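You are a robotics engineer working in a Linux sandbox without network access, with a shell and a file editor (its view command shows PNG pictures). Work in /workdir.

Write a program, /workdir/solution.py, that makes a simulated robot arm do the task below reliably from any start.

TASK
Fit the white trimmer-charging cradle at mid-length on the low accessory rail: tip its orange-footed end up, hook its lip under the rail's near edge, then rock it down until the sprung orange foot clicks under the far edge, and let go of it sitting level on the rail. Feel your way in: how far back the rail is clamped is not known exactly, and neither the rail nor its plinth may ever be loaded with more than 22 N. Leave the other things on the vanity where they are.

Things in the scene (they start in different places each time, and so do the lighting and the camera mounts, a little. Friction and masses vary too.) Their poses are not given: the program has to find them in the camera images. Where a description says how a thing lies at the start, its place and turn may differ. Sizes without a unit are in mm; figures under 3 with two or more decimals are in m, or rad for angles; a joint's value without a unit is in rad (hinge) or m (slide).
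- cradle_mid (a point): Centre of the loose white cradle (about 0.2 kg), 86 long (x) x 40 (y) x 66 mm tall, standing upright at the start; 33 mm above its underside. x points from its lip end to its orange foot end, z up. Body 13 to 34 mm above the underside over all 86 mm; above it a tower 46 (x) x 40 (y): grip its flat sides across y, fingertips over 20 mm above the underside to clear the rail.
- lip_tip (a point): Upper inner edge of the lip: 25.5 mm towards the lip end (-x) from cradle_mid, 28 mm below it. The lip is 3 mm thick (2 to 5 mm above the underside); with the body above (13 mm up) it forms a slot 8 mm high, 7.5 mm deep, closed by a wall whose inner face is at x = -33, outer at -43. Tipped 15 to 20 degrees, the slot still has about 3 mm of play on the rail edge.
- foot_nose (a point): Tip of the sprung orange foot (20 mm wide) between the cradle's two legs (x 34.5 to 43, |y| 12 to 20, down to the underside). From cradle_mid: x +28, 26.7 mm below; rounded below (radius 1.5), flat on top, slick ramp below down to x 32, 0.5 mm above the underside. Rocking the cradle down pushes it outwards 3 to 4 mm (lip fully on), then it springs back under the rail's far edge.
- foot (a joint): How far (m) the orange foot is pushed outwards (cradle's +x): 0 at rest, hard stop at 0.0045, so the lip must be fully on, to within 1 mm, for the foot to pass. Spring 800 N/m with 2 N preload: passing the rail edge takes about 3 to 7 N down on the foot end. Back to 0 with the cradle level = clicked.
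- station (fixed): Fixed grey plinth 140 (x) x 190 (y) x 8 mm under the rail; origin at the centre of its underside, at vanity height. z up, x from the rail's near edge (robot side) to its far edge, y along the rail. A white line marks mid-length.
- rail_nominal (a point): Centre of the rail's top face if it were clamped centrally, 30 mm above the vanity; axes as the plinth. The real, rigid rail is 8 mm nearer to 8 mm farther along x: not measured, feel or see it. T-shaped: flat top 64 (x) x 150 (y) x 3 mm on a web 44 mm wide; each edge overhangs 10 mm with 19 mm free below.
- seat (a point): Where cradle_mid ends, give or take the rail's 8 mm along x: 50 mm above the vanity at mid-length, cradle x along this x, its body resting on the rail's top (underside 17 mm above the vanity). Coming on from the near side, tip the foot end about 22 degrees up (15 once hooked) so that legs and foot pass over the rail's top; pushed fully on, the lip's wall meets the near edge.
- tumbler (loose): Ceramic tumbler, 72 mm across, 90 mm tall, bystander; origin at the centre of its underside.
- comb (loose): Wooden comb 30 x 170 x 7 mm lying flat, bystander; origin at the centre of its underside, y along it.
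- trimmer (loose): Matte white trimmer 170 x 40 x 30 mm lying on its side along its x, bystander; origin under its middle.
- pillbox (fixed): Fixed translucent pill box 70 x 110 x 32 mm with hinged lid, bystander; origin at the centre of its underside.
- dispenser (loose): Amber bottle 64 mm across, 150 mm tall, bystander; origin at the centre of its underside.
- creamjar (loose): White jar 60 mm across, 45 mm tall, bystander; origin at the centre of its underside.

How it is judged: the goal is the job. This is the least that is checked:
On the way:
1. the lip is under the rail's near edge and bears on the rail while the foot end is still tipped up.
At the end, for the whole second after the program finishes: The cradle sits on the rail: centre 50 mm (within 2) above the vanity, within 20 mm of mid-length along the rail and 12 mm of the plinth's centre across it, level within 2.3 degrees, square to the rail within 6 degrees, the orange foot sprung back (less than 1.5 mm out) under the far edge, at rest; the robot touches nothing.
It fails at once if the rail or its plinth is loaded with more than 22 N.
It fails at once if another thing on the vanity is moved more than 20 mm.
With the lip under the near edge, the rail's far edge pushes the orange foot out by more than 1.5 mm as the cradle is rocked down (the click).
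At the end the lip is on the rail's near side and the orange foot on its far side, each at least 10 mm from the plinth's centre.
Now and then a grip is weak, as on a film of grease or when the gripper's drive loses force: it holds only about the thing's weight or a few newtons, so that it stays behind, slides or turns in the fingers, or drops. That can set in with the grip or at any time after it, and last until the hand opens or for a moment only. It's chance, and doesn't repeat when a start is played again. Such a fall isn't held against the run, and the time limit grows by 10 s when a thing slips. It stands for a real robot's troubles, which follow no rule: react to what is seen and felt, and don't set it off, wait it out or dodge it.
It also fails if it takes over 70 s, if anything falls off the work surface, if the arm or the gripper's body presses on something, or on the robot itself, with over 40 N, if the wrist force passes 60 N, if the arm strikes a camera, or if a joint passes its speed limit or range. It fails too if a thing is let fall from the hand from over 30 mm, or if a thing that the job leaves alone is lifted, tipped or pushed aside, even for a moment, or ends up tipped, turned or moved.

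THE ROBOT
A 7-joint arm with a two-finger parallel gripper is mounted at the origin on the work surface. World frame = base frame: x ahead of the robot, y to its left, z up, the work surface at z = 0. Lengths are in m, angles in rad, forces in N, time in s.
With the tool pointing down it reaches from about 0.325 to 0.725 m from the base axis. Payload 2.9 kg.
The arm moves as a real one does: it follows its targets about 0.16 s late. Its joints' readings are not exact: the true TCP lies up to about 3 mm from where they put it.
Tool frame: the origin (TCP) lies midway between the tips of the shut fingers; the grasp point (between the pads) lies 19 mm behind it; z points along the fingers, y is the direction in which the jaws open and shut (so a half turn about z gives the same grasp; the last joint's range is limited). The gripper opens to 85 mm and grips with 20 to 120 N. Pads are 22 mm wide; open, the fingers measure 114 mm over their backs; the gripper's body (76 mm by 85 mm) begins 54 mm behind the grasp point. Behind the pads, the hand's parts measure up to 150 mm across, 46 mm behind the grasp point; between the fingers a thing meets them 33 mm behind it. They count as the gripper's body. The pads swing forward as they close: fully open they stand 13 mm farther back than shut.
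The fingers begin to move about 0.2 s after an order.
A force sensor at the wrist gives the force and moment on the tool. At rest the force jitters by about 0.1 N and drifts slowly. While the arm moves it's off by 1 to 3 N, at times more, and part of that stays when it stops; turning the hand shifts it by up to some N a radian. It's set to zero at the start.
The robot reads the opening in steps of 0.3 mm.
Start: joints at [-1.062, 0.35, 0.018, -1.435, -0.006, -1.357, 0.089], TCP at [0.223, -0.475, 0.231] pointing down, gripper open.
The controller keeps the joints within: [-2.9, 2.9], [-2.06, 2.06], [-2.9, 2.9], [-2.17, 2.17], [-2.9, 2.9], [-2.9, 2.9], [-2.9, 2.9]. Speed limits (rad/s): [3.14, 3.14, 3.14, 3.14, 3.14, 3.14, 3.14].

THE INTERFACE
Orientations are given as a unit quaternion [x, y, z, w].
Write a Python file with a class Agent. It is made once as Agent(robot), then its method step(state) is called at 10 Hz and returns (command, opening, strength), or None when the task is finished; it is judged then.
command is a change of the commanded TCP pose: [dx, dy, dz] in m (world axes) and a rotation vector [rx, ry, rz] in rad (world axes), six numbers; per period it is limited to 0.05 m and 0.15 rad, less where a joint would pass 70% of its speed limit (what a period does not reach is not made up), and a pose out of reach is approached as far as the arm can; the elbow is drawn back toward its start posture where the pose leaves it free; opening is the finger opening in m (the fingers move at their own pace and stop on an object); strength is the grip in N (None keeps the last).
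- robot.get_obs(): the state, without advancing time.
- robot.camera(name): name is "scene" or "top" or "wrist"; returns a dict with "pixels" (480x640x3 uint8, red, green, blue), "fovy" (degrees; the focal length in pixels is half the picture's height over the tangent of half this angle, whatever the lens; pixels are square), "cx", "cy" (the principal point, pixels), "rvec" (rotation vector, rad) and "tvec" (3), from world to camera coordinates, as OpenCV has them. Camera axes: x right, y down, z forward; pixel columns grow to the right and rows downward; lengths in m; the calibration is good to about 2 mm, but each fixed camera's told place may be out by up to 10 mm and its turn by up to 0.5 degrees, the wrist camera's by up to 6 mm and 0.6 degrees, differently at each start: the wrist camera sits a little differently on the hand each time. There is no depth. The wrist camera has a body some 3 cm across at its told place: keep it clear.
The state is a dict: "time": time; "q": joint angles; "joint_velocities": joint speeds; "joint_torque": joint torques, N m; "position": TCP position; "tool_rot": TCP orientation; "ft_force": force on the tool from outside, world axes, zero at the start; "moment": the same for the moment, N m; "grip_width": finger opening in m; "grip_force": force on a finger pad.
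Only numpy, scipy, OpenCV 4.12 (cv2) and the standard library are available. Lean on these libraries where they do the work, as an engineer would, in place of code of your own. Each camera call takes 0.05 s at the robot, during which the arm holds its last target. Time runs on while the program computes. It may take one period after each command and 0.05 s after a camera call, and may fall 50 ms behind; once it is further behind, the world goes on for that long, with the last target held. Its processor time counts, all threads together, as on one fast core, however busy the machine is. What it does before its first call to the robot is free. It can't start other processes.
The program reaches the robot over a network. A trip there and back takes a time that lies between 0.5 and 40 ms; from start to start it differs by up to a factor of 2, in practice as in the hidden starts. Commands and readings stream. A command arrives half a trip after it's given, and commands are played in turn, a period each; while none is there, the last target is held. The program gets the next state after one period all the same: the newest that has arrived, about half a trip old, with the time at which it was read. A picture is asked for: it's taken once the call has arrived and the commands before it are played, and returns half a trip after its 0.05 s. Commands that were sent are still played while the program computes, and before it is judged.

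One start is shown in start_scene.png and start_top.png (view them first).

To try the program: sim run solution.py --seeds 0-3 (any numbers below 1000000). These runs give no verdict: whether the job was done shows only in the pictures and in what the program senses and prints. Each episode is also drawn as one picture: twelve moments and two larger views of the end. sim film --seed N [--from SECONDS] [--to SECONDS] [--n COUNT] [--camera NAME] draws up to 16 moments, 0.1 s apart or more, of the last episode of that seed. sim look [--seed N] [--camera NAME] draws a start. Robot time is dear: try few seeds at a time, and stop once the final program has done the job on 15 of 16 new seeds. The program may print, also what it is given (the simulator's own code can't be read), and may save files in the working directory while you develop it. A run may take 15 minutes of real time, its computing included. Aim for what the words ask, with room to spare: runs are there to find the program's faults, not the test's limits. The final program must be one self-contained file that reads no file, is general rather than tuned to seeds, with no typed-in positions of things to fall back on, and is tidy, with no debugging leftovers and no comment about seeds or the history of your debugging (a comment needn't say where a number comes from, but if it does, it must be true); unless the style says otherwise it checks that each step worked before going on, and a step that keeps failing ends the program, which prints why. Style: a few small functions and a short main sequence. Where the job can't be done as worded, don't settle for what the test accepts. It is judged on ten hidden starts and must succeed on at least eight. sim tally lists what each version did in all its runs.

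View /workdir/start_scene.png

View /workdir/start_top.png

```bash
cd /workdir; ls -la; sim --help; sim run --help; sim film --help; sim look --help; nproc
```

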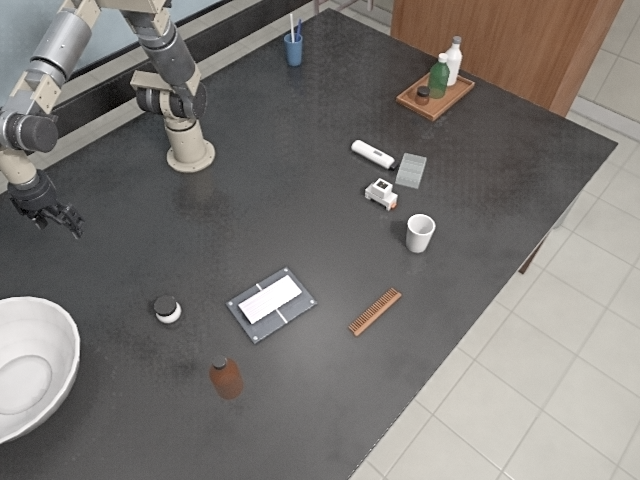

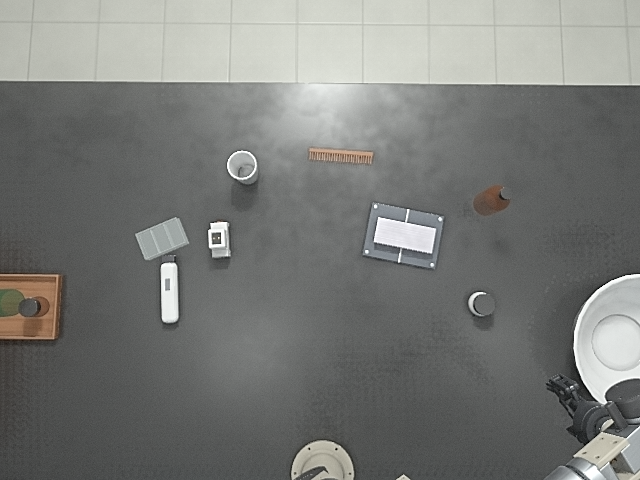

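```text
total 800
drwxr-xr-x  3 agent agent   4096 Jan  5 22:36 .
drwxr-xr-x 23 root  root    4096 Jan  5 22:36 ..
drwxr-xr-x  2 agent agent   4096 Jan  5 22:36 pics
-rw-r--r--  1 agent agent 414741 Jan  1  1970 start_scene.png
-rw-r--r--  1 agent agent 385288 Jan  1  1970 start_top.png
usage: sim [-h] {run,look,film,tally} ...

positional arguments:
  {run,look,film,tally}

options:
  -h, --help            show this help message and exit
usage: sim run [-h] [--seeds SEEDS] [--film] program

positional arguments:
  program

options:
  -h, --help     show this help message and exit
  --seeds SEEDS
  --film
usage: sim film [-h] [--seed SEED] [--from START] [--to STOP] [--n N]
                [--camera CAMERA]

options:
  -h, --help       show this help message and exit
  --seed SEED
  --from START
  --to STOP
  --n N
  --camera CAMERA
usage: sim look [-h] [--seed SEED] [--camera CAMERA]

options:
  -h, --help       show this help message and exit
  --seed SEED
  --camera CAMERA
4
```

```bash
cd /workdir; for s in 1 2 3 4 5 6; do sim look --seed $s --camera top; done; sim look --seed 1 --camera wrist; ls pics; python3 -c "import cv2, scipy, numpy; print(cv2.__version__, scipy.__version__, numpy.__version__)"; python3 -c "import matplotlib"
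```

```text
picture: /workdir/pics/look_1.png
picture: /workdir/pics/look_2.png
picture: /workdir/pics/look_3.png
picture: /workdir/pics/look_4.png
picture: /workdir/pics/look_5.png
picture: /workdir/pics/look_6.png
picture: /workdir/pics/look_7.png
look_1.png
look_2.png
look_3.png
look_4.png
look_5.png
look_6.png
look_7.png
4.12.0 1.16.1 2.3.5
Traceback (most recent call last):
  File "<string>", line 1, in <module>
    import matplotlib
ModuleNotFoundError: No module named 'matplotlib'
```

```bash
cd /workdir; python3 -c "
import cv2,numpy as np
im=[cv2.imread(f'pics/look_{i}.png') for i in range(1,7)]
print(im[0].shape)
cv2.imwrite('m.png',np.vstack([np.hstack(im[:3]),np.hstack(im[3:])]))"
```

View /workdir/m.png

View /workdir/pics/look_7.png

```text
(480, 640, 3)
```

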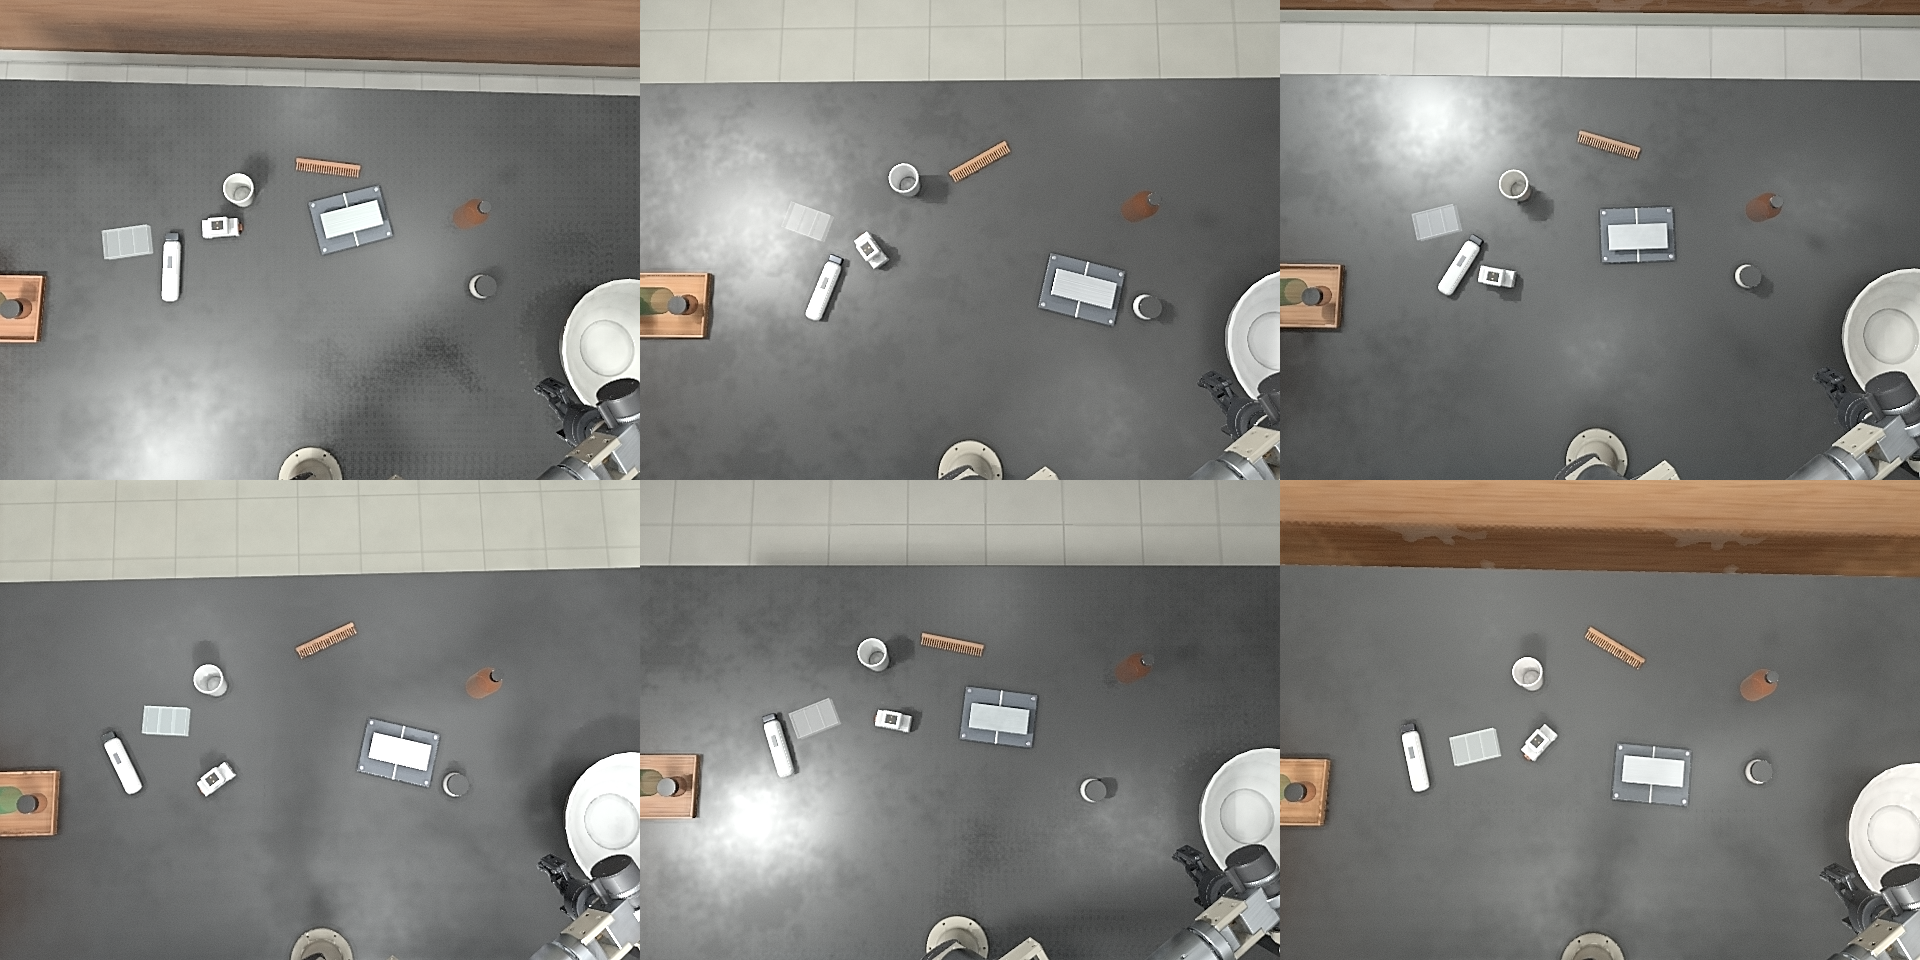

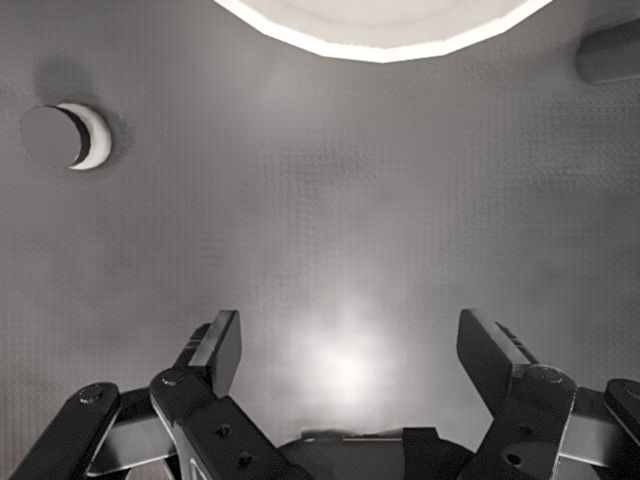

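```bash
cd /workdir; mkdir -p data; cat > grab.py <<'E'
import pickle, numpy as np, os
from scipy.spatial.transform import Rotation as R
class Agent:
    def __init__(s, robot): s.r=robot
    def step(s, st):
        d={n:s.r.camera(n) for n in ('top','scene','wrist')}; d['st']=st
        k='%08d'%(int(abs(d['top']['tvec'][0])*1e8)%10**8)
        pickle.dump(d,open(f'/workdir/data/s_{k}.pkl','wb'))
        print('KEY',k)
        np.set_printoptions(precision=4,suppress=True)
        T=R.from_quat(st['tool_rot']).as_matrix()
        for n in ('top','scene','wrist'):
            c=d[n]; M=R.from_rotvec(c['rvec']).as_matrix(); p=-M.T@c['tvec']
            print(n,c['fovy'],c['cx'],c['cy'],p, list(c))
        print(T, T.T@(p-st['position']), T.T@M.T, st)
        return None
E
sim run grab.py --seeds 0-1; ls data
```

```text
seed 0: ran (1.52 s)
  peaks (forces smoothed over 0.04 s; joint_speed as a share of its limit): {'wrist_N': 0.04, 'joint_speed': 0.0}
  printed:
    KEY 01603886
    top 54.54504947653792 324.667553603352 233.71488242357222 [ 0.4419 -0.0129  1.2085] ['pixels', 'fovy', 'cx', 'cy', 'rvec', 'tvec']
    scene 52.45500028026822 322.7774706342393 239.6770683962397 [ 1.0999 -0.5956  1.0978] ['pixels', 'fovy', 'cx', 'cy', 'rvec', 'tvec']
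    wrist 66.19151384401611 322.3588228032733 238.62233535821235 [ 0.2663 -0.5336  0.3706] ['pixels', 'fovy', 'cx', 'cy', 'rvec', 'tvec']
    [[ 0.4226 -0.9063  0.0026]
     [-0.9063 -0.4226  0.0086]
     [-0.0067 -0.006  -1.    ]] [ 0.0725 -0.0141 -0.1427] [[-0.0001 -0.9569 -0.2905]
     [ 1.     -0.0001 -0.0001]
     [ 0.     -0.2905  0.9569]] {'time': 0.0, 'q': array([-1.0652,  0.3498,  0.0223, -1.4413, -0.0011, -1.3567,  0.0904]), 'joint_velocities': array([-0.0016, -0.0015, -0.0011,  0.    ,  0.0003,  0.0015, -0.    ]), 'joint_torque': array([ -0.0154, -35.0161,  -1.4883,  12.3233,  -1.1465,  -0.0079,
             0.015 ]), 'position': array([ 0.2232, -0.4726,  0.2283]), 'tool_rot': array([ 0.8434, -0.5373, -0.0012, -0.0043]), 'ft_force': array([0., 0., 0.]), 'moment': array([-0.0035, -0.0023, -0.0052]), 'grip_force': 0.0, 'grip_width': 0.085536}
seed 1: ran (1.52 s)
  peaks (forces smoothed over 0.04 s; joint_speed as a share of its limit): {'wrist_N': 0.04, 'joint_speed': 0.0}
  printed:
    KEY 02472953
    top 54.54504947653792 324.667553603352 233.71488242357222 [0.4363 0.0092 1.1872] ['pixels', 'fovy', 'cx', 'cy', 'rvec', 'tvec']
    scene 52.45500028026822 322.7774706342393 239.6770683962397 [ 1.0858 -0.5737  1.0944] ['pixels', 'fovy', 'cx', 'cy', 'rvec', 'tvec']
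    wrist 66.19151384401611 322.3588228032733 238.62233535821235 [ 0.2663 -0.5336  0.3706] ['pixels', 'fovy', 'cx', 'cy', 'rvec', 'tvec']
    [[ 0.4227 -0.9063  0.0026]
     [-0.9063 -0.4226  0.0086]
     [-0.0067 -0.006  -1.    ]] [ 0.0725 -0.0141 -0.1427] [[-0.0002 -0.9569 -0.2905]
     [ 1.     -0.0002 -0.0001]
     [ 0.     -0.2905  0.9569]] {'time': 0.0, 'q': array([-1.0652,  0.3498,  0.0222, -1.4413, -0.0011, -1.3566,  0.0904]), 'joint_velocities': array([-0.0015, -0.0012,  0.0006,  0.0008,  0.0004,  0.0008,  0.0002]), 'joint_torque': array([ -0.0132, -34.9999,  -1.4805,  12.3426,  -1.132 ,  -0.0017,
             0.0148]), 'position': array([ 0.2232, -0.4726,  0.2283]), 'tool_rot': array([ 0.8434, -0.5373, -0.0012, -0.0043]), 'ft_force': array([0., 0., 0.]), 'moment': array([ 0.0052, -0.0118,  0.0035]), 'grip_force': 0.0, 'grip_width': 0.085536}
2 run
s_01603886.pkl
s_02472953.pkl
```

```bash
cd /workdir; mkdir -p tops; for s in $(seq 0 39); do f=$(sim look --seed $s --camera top | awk '{print $2}'); mv $f tops/t$s.png; done; python3 -c "
import cv2,numpy as np
im=[cv2.imread(f'tops/t{i}.png')[110:350,90:530] for i in range(7,31)]
cv2.imwrite('m.png',np.vstack([np.hstack(im[i:i+4]) for i in range(0,24,4)]))
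c=[(219,240),(222,227),(232,250),(217,277),(216,298),(253,240),(260,262)]
im=[cv2.resize(cv2.imread(f'tops/t{i}.png')[y-35:y+35,x-35:x+35],None,fx=6,fy=6,interpolation=cv2.INTER_CUBIC) for i,(x,y) in enumerate(c)]
im.append(im[0]*0)
cv2.imwrite('m2.png',np.vstack([np.hstack(im[:4]),np.hstack(im[4:])]))"
```

View /workdir/m.png

View /workdir/m2.png

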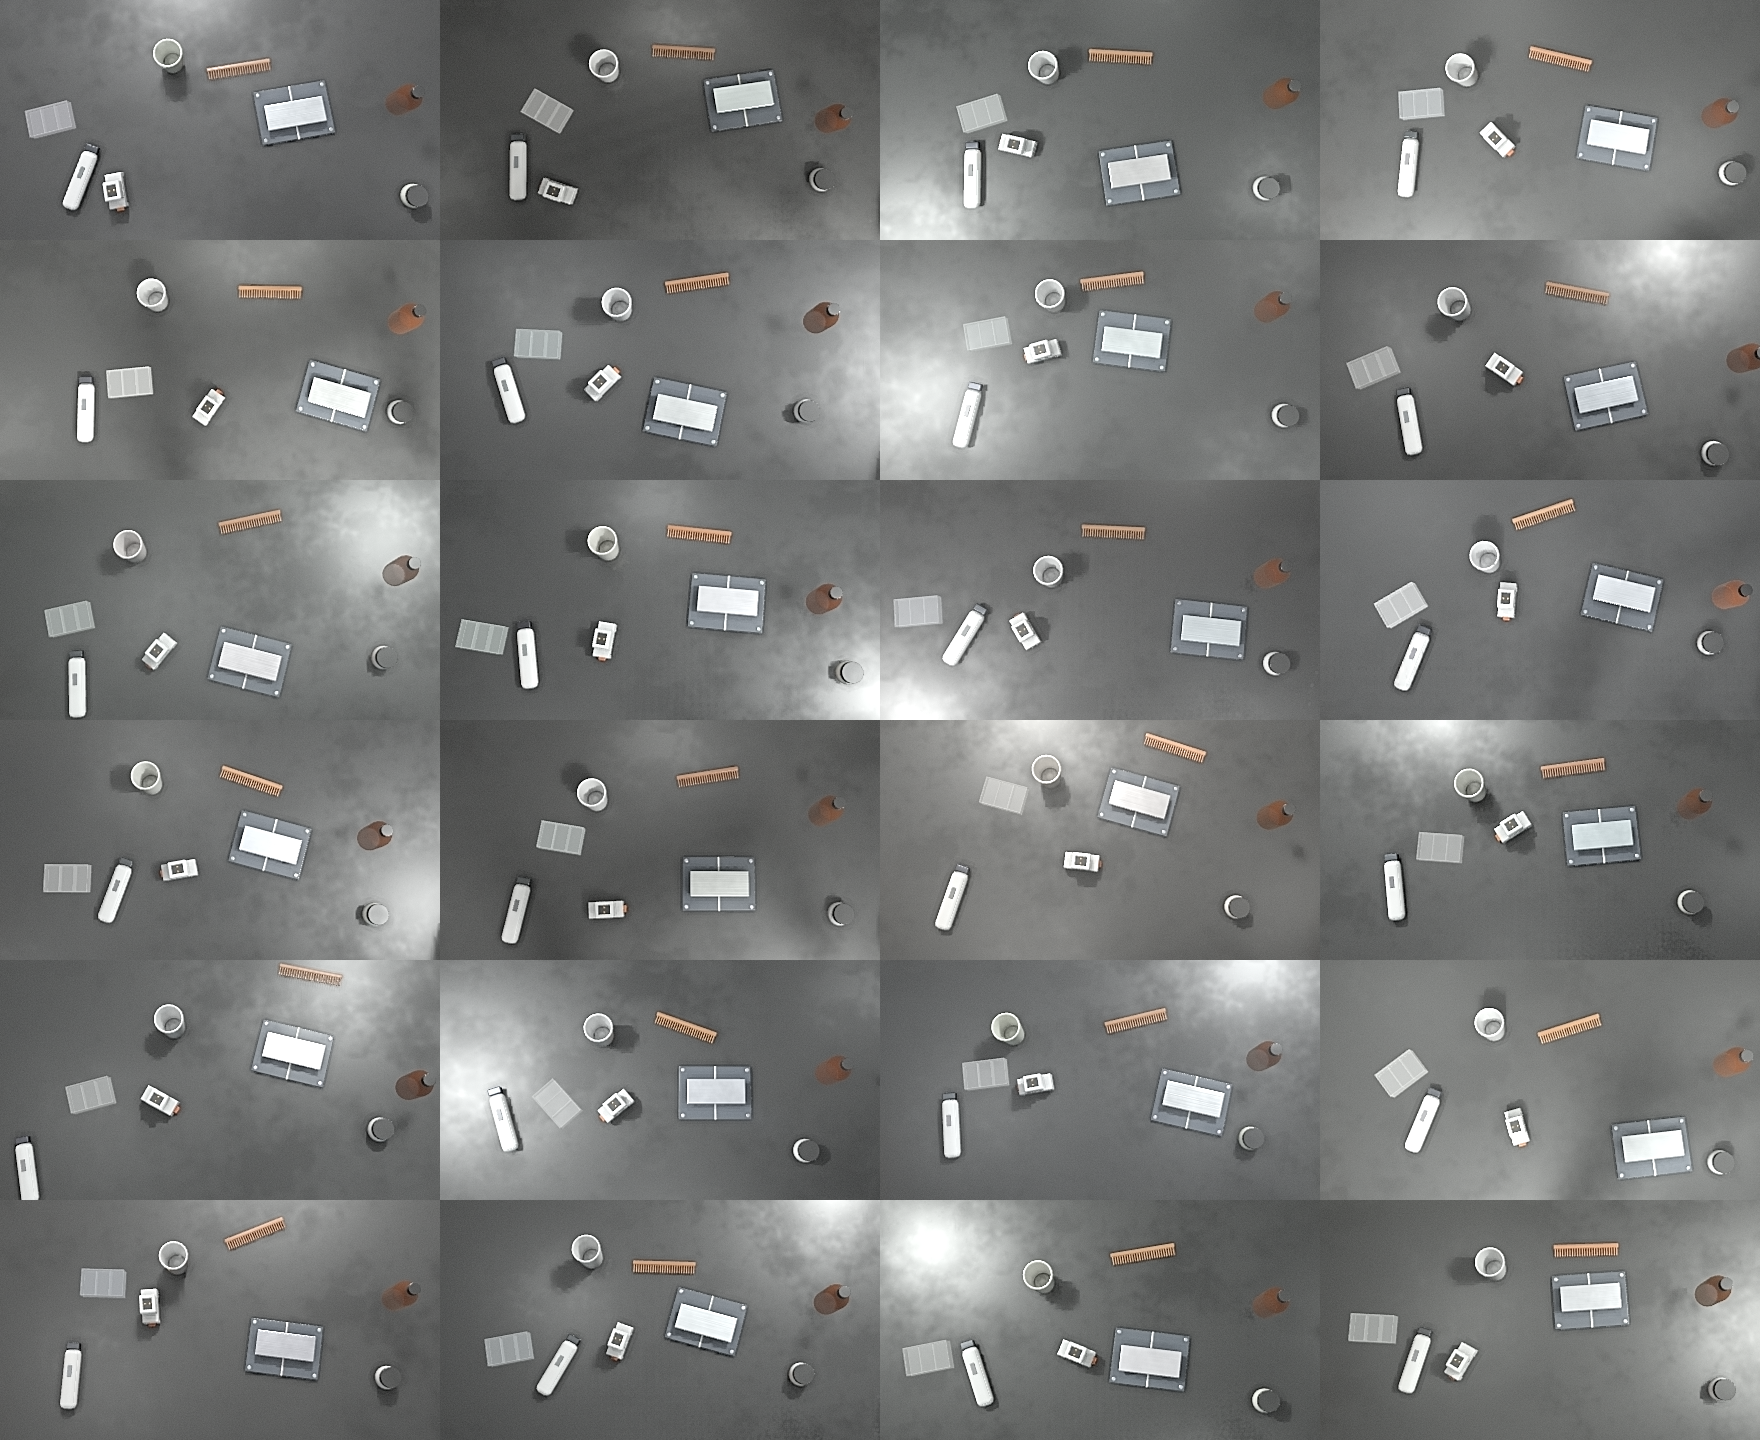

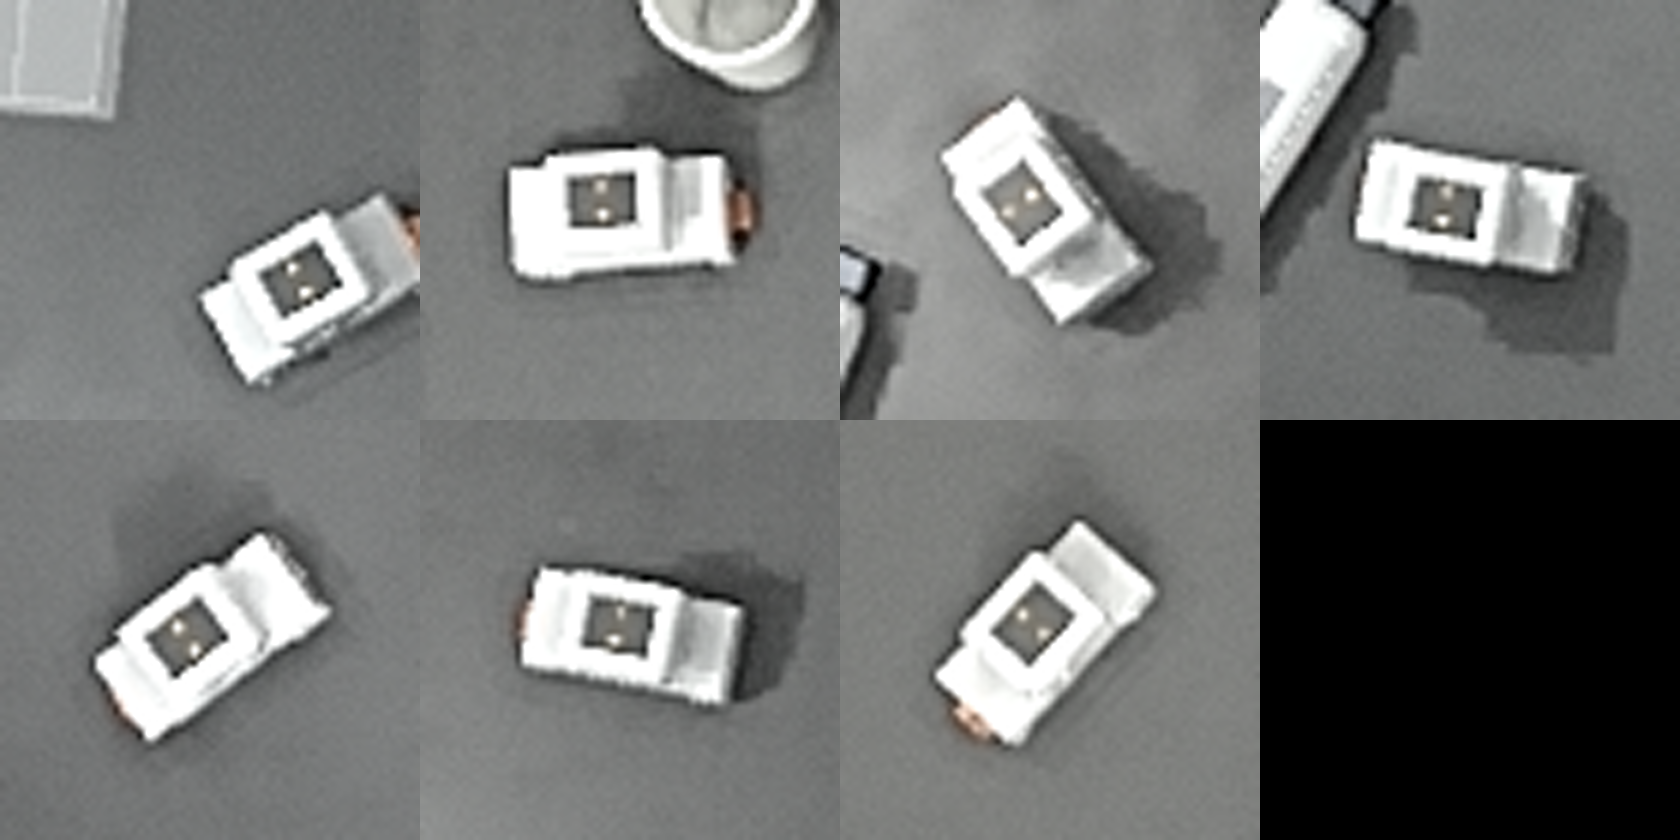

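```bash
cd /workdir; cat > vis.py <<'E'
import cv2, numpy as np
from scipy.spatial.transform import Rotation as R
class View:
    def __init__(s, shot):
        s.rgb=shot['pixels']; s.grey=cv2.cvtColor(s.rgb,cv2.COLOR_RGB2GRAY)
        s.f=240/np.tan(np.radians(shot['fovy'])/2); s.c=np.array([shot['cx'],shot['cy']])
        s.rot=R.from_rotvec(np.ravel(shot['rvec'])).as_matrix(); s.eye=-s.rot.T@np.ravel(shot['tvec'])
    def project(s,p):
        q=(p-s.eye)@s.rot.T
        return s.c+s.f*q[...,:2]/q[...,2:]
    def on_plane(s,px,z):
        r=np.c_[(px-s.c)/s.f,np.ones(len(px))]@s.rot
        return s.eye+r*((z-s.eye[2])/r[:,2:])
def rects(v,size,z,bright):
    out=[]
    ex=size[0]*size[1]*(v.f/(v.eye[2]-z))**2
    for lv in range(70,250,15):
        m=(v.grey>lv) if bright else (v.grey<lv)
        for c in cv2.findContours(m.astype(np.uint8),cv2.RETR_LIST,cv2.CHAIN_APPROX_SIMPLE)[0]:
            if len(c)<4 or not .3*ex< -cv2.contourArea(c,True)<2*ex: continue
            p=(v.on_plane(c[:,0].astype(float),z)[:,:2]*1000).astype(np.float32)
            (x,y),(a,b),ang=cv2.minAreaRect(p)
            fill=cv2.contourArea(p)/(a*b)
            if a<b: a,b,ang=b,a,ang+90
            e=abs(a/1000/size[0]-1)+abs(b/1000/size[1]-1)+1-fill
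            out.append((e,x,y,ang,a,b,lv))
    return sorted(out)
E
cat > t1.py <<'E'
from vis import *
import pickle,time
np.set_printoptions(precision=2,suppress=True,linewidth=200)
d=pickle.load(open('data/s_01603886.pkl','rb'))['top']
for i in range(40):
    d['pixels']=cv2.imread(f'tops/t{i}.png')[...,::-1].copy(); v=View(d); t=time.time(); o=[]
    for a in (((.028,.022),.066,False),((.15,.064),.03,True)):
        r=rects(v,*a); n=[q for q in r if np.hypot(q[1]-r[0][1],q[2]-r[0][2])>20]
        o+=[np.array(r[0]),np.array(n[0][:1]) if n else None]
    print(i,*o,round(time.time()-t,2))
E
python3 t1.py
```

```text
0 [  0.18 541.89 212.86 118.    28.39  21.28 175.  ] [0.65] [   0.08  664.28 -238.29   73.01  148.58   63.6   220.  ] [0.43] 0.06
1 [  0.17 607.2  257.18  92.06  27.3   22.63 205.  ] [0.7] [  0.08 630.71 -79.2  104.69 149.13  62.68 235.  ] [0.41] 0.06
2 [  0.14 548.57 229.86  38.25  28.    22.44 205.  ] [0.64] [   0.4  1205.94 -628.84   90.45  200.34   64.11  175.  ] [0.43] 0.06
3 [  0.17 479.96 262.52  79.25  28.04  21.87 175.  ] [0.45] [  0.44 502.27 358.34 149.72 146.89  42.89 115.  ] [0.45] 0.06
4 [  0.15 425.38 262.48 127.66  28.08  21.59 205.  ] [0.45] [   0.1   497.33 -200.98   77.49  148.15   65.51  235.  ] [0.23] 0.06
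5 [  0.17 572.5  171.7   77.69  27.73  22.04 190.  ] [0.71] [  0.11 580.33 -97.5   83.26 147.34  62.09 205.  ] [0.43] 0.06
6 [  0.1  518.96 155.58 136.03  27.56  21.06 190.  ] [0.7] [   0.06  448.14 -133.1    85.23  150.22   63.92  235.  ] [0.36] 0.07
7 [  0.18 420.85 287.93  11.81  27.55  21.86 145.  ] [0.69] [   0.07  621.74 -164.43  100.36  149.45   63.36  235.  ] [0.42] 0.07
8 [  0.17 419.91 283.17  72.37  28.69  21.87 130.  ] [0.67] [   0.11  663.09 -186.39   98.92  146.45   64.41  205.  ] [0.36] 0.06
9 [  0.17 535.07 237.92  76.51  28.5   21.99 190.  ] [0.61] [  0.43 617.1  333.63 108.14 108.98  69.76 190.  ] [0.43] 0.06
10 [  0.12 551.79 137.37  45.86  26.48  20.81 205.  ] [0.66] [   0.26 1171.5   296.28   91.75  157.53   64.74  190.  ] [0.35] 0.05
11 [  0.15 480.62  55.51 147.04  27.65  21.76 190.  ] [0.59] [  0.41 543.05 256.84  96.19 113.16  70.62 190.  ] [0.44] 0.06
12 [  0.06 541.61 174.05 136.1   27.67  22.93 190.  ] [0.67] [  0.4  641.35 340.4   87.82 118.47  71.43 175.  ] [0.42] 0.06
13 [  0.18 622.12 176.34 106.66  27.77  21.51 190.  ] [0.77] [   0.39 1084.32 -368.16   91.51  161.26   79.84  190.  ] [0.49] 0.06
14 [  0.14 577.52 119.06  56.8   28.25  21.91 160.  ] [0.71] [  0.32  33.97 -18.99  90.48 148.44  68.33  85.  ] [0.4] 0.07
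15 [  0.14 469.92 180.51 141.2   27.78  22.08 175.  ] [0.62] [  0.08 447.48 -49.63  76.57 148.2   63.06 205.  ] [0.32] 0.06
16 [  0.2  499.23 168.56 170.17  27.26  21.72 145.  ] [0.53] [  0.29  31.75 -27.35  90.48 150.77  63.74  85.  ] [0.35] 0.06
17 [  0.17 520.2  216.08  28.21  27.6   21.76 175.  ] [0.74] [   0.13  526.36 -254.27   84.46  146.3    61.64  220.  ] [0.41] 0.06
18 [  0.17 601.15 110.86   0.47  27.52  22.37 190.  ] [0.67] [   0.09  620.36 -187.21   76.99  148.52   65.04  205.  ] [0.43] 0.07
19 [  0.19 524.5  130.21 100.7   28.22  22.3  160.  ] [0.69] [   0.1   589.84 -101.66   75.57  149.16   63.07  235.  ] [0.3] 0.06
20 [  0.16 424.27 160.39  91.48  26.76  21.71 145.  ] [0.66] [  0.4  606.21 280.84  80.92 115.42  71.4  145.  ] [0.43] 0.06
21 [  0.17 544.27  72.58  90.47  27.22  22.24 190.  ] [0.39] [  0.1  708.08 -72.38  74.06 147.94  63.44 235.  ] [0.43] 0.07
22 [  0.16 634.7   98.48 121.98  28.11  21.64 175.  ] [0.69] [   0.21 1190.27  804.56   90.45  147.21   72.82  190.  ] [0.28] 0.06
23 [  0.16 548.56 181.44  61.64  27.81  21.9  160.  ] [0.7] [  0.4   35.12 -18.96  90.48 148.47  70.63 130.  ] [0.4] 0.07
24 [  0.16 535.71 138.2  135.8   27.66  22.83 205.  ] [0.74] [  0.41 540.22 290.23  43.22 109.97  69.83 190.  ] [0.47] 0.06
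25 [  0.18 589.15 193.85 100.03  28.3   22.24 205.  ] [0.64] [   0.1   556.18 -210.63   77.4   146.44   62.44  235.  ] [0.42] 0.07
26 [  0.18 482.19  85.53  18.93  27.86  22.38 235.  ] [0.69] [  0.42 487.67 323.36 159.68 148.65  43.03 130.  ] [0.51] 0.06
27 [  0.14 635.67 208.48   1.76  27.97  22.42 190.  ] [0.62] [  0.43 449.57 401.02 177.39 148.55  43.21 100.  ] [0.44] 0.07
28 [  0.18 548.11 130.43 160.84  27.97  22.32 175.  ] [0.64] [  0.09 595.89 -89.72  75.11 147.28  63.07 205.  ] [0.38] 0.06
29 [  0.2  516.3   86.09  68.72  28.93  22.25 160.  ] [0.68] [  0.08 498.18 -99.73  83.54 151.8   62.98 220.  ] [0.28] 0.06
30 [  0.15 494.29 228.68 150.52  27.84  22.11 160.  ] [0.67] [   0.08  662.33 -102.02   94.08  152.09   63.97  220.  ] [0.37] 0.06
31 [  0.16 488.75  61.89 162.34  27.76  22.51 160.  ] [0.38] [  0.41 409.34 334.57   6.75 150.44  43.56 115.  ] [0.49] 0.06
32 [  0.09 475.77 124.51  45.85  27.82  22.3  235.  ] [0.69] [   0.4   329.81 -759.07  175.62  123.25   66.65  220.  ] [0.58] 0.06
33 [  0.18 538.28 246.11  82.53  28.44  21.92 175.  ] [0.7] [  0.43 422.65 396.58 162.57 149.75  42.49 145.  ] [0.49] 0.06
34 [  0.19 423.31 212.12 169.34  28.2   22.24 175.  ] [0.67] [   0.09  481.6  -171.11   96.13  148.43   62.66  220.  ] [0.28] 0.06
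35 [  0.12 552.09 104.08  45.89  28.15  22.61 220.  ] [0.51] [  0.41 431.67 314.13   2.61 150.18  42.69 145.  ] [0.46] 0.06
36 [  0.19 628.13 206.21 101.98  28.12  22.31 160.  ] [0.6] [  0.35 554.49 327.94  90.47 119.37  71.51 130.  ] [0.42] 0.07
37 [  0.14 504.34 157.68  91.45  27.    22.26 205.  ] [0.66] [  0.08 545.42 -13.34  99.1  151.37  63.53 235.  ] [0.43] 0.06
38 [  0.18 592.33 235.15 120.78  28.31  22.51 175.  ] [0.7] [  0.4  549.39 396.42  55.09 117.27  72.45 145.  ] [0.45] 0.06
39 [  0.11 554.77 304.54 136.57  27.57  21.36 175.  ] [0.66] [  0.31  32.66   1.34  90.48 150.74  66.04  85.  ] [0.36] 0.06
```

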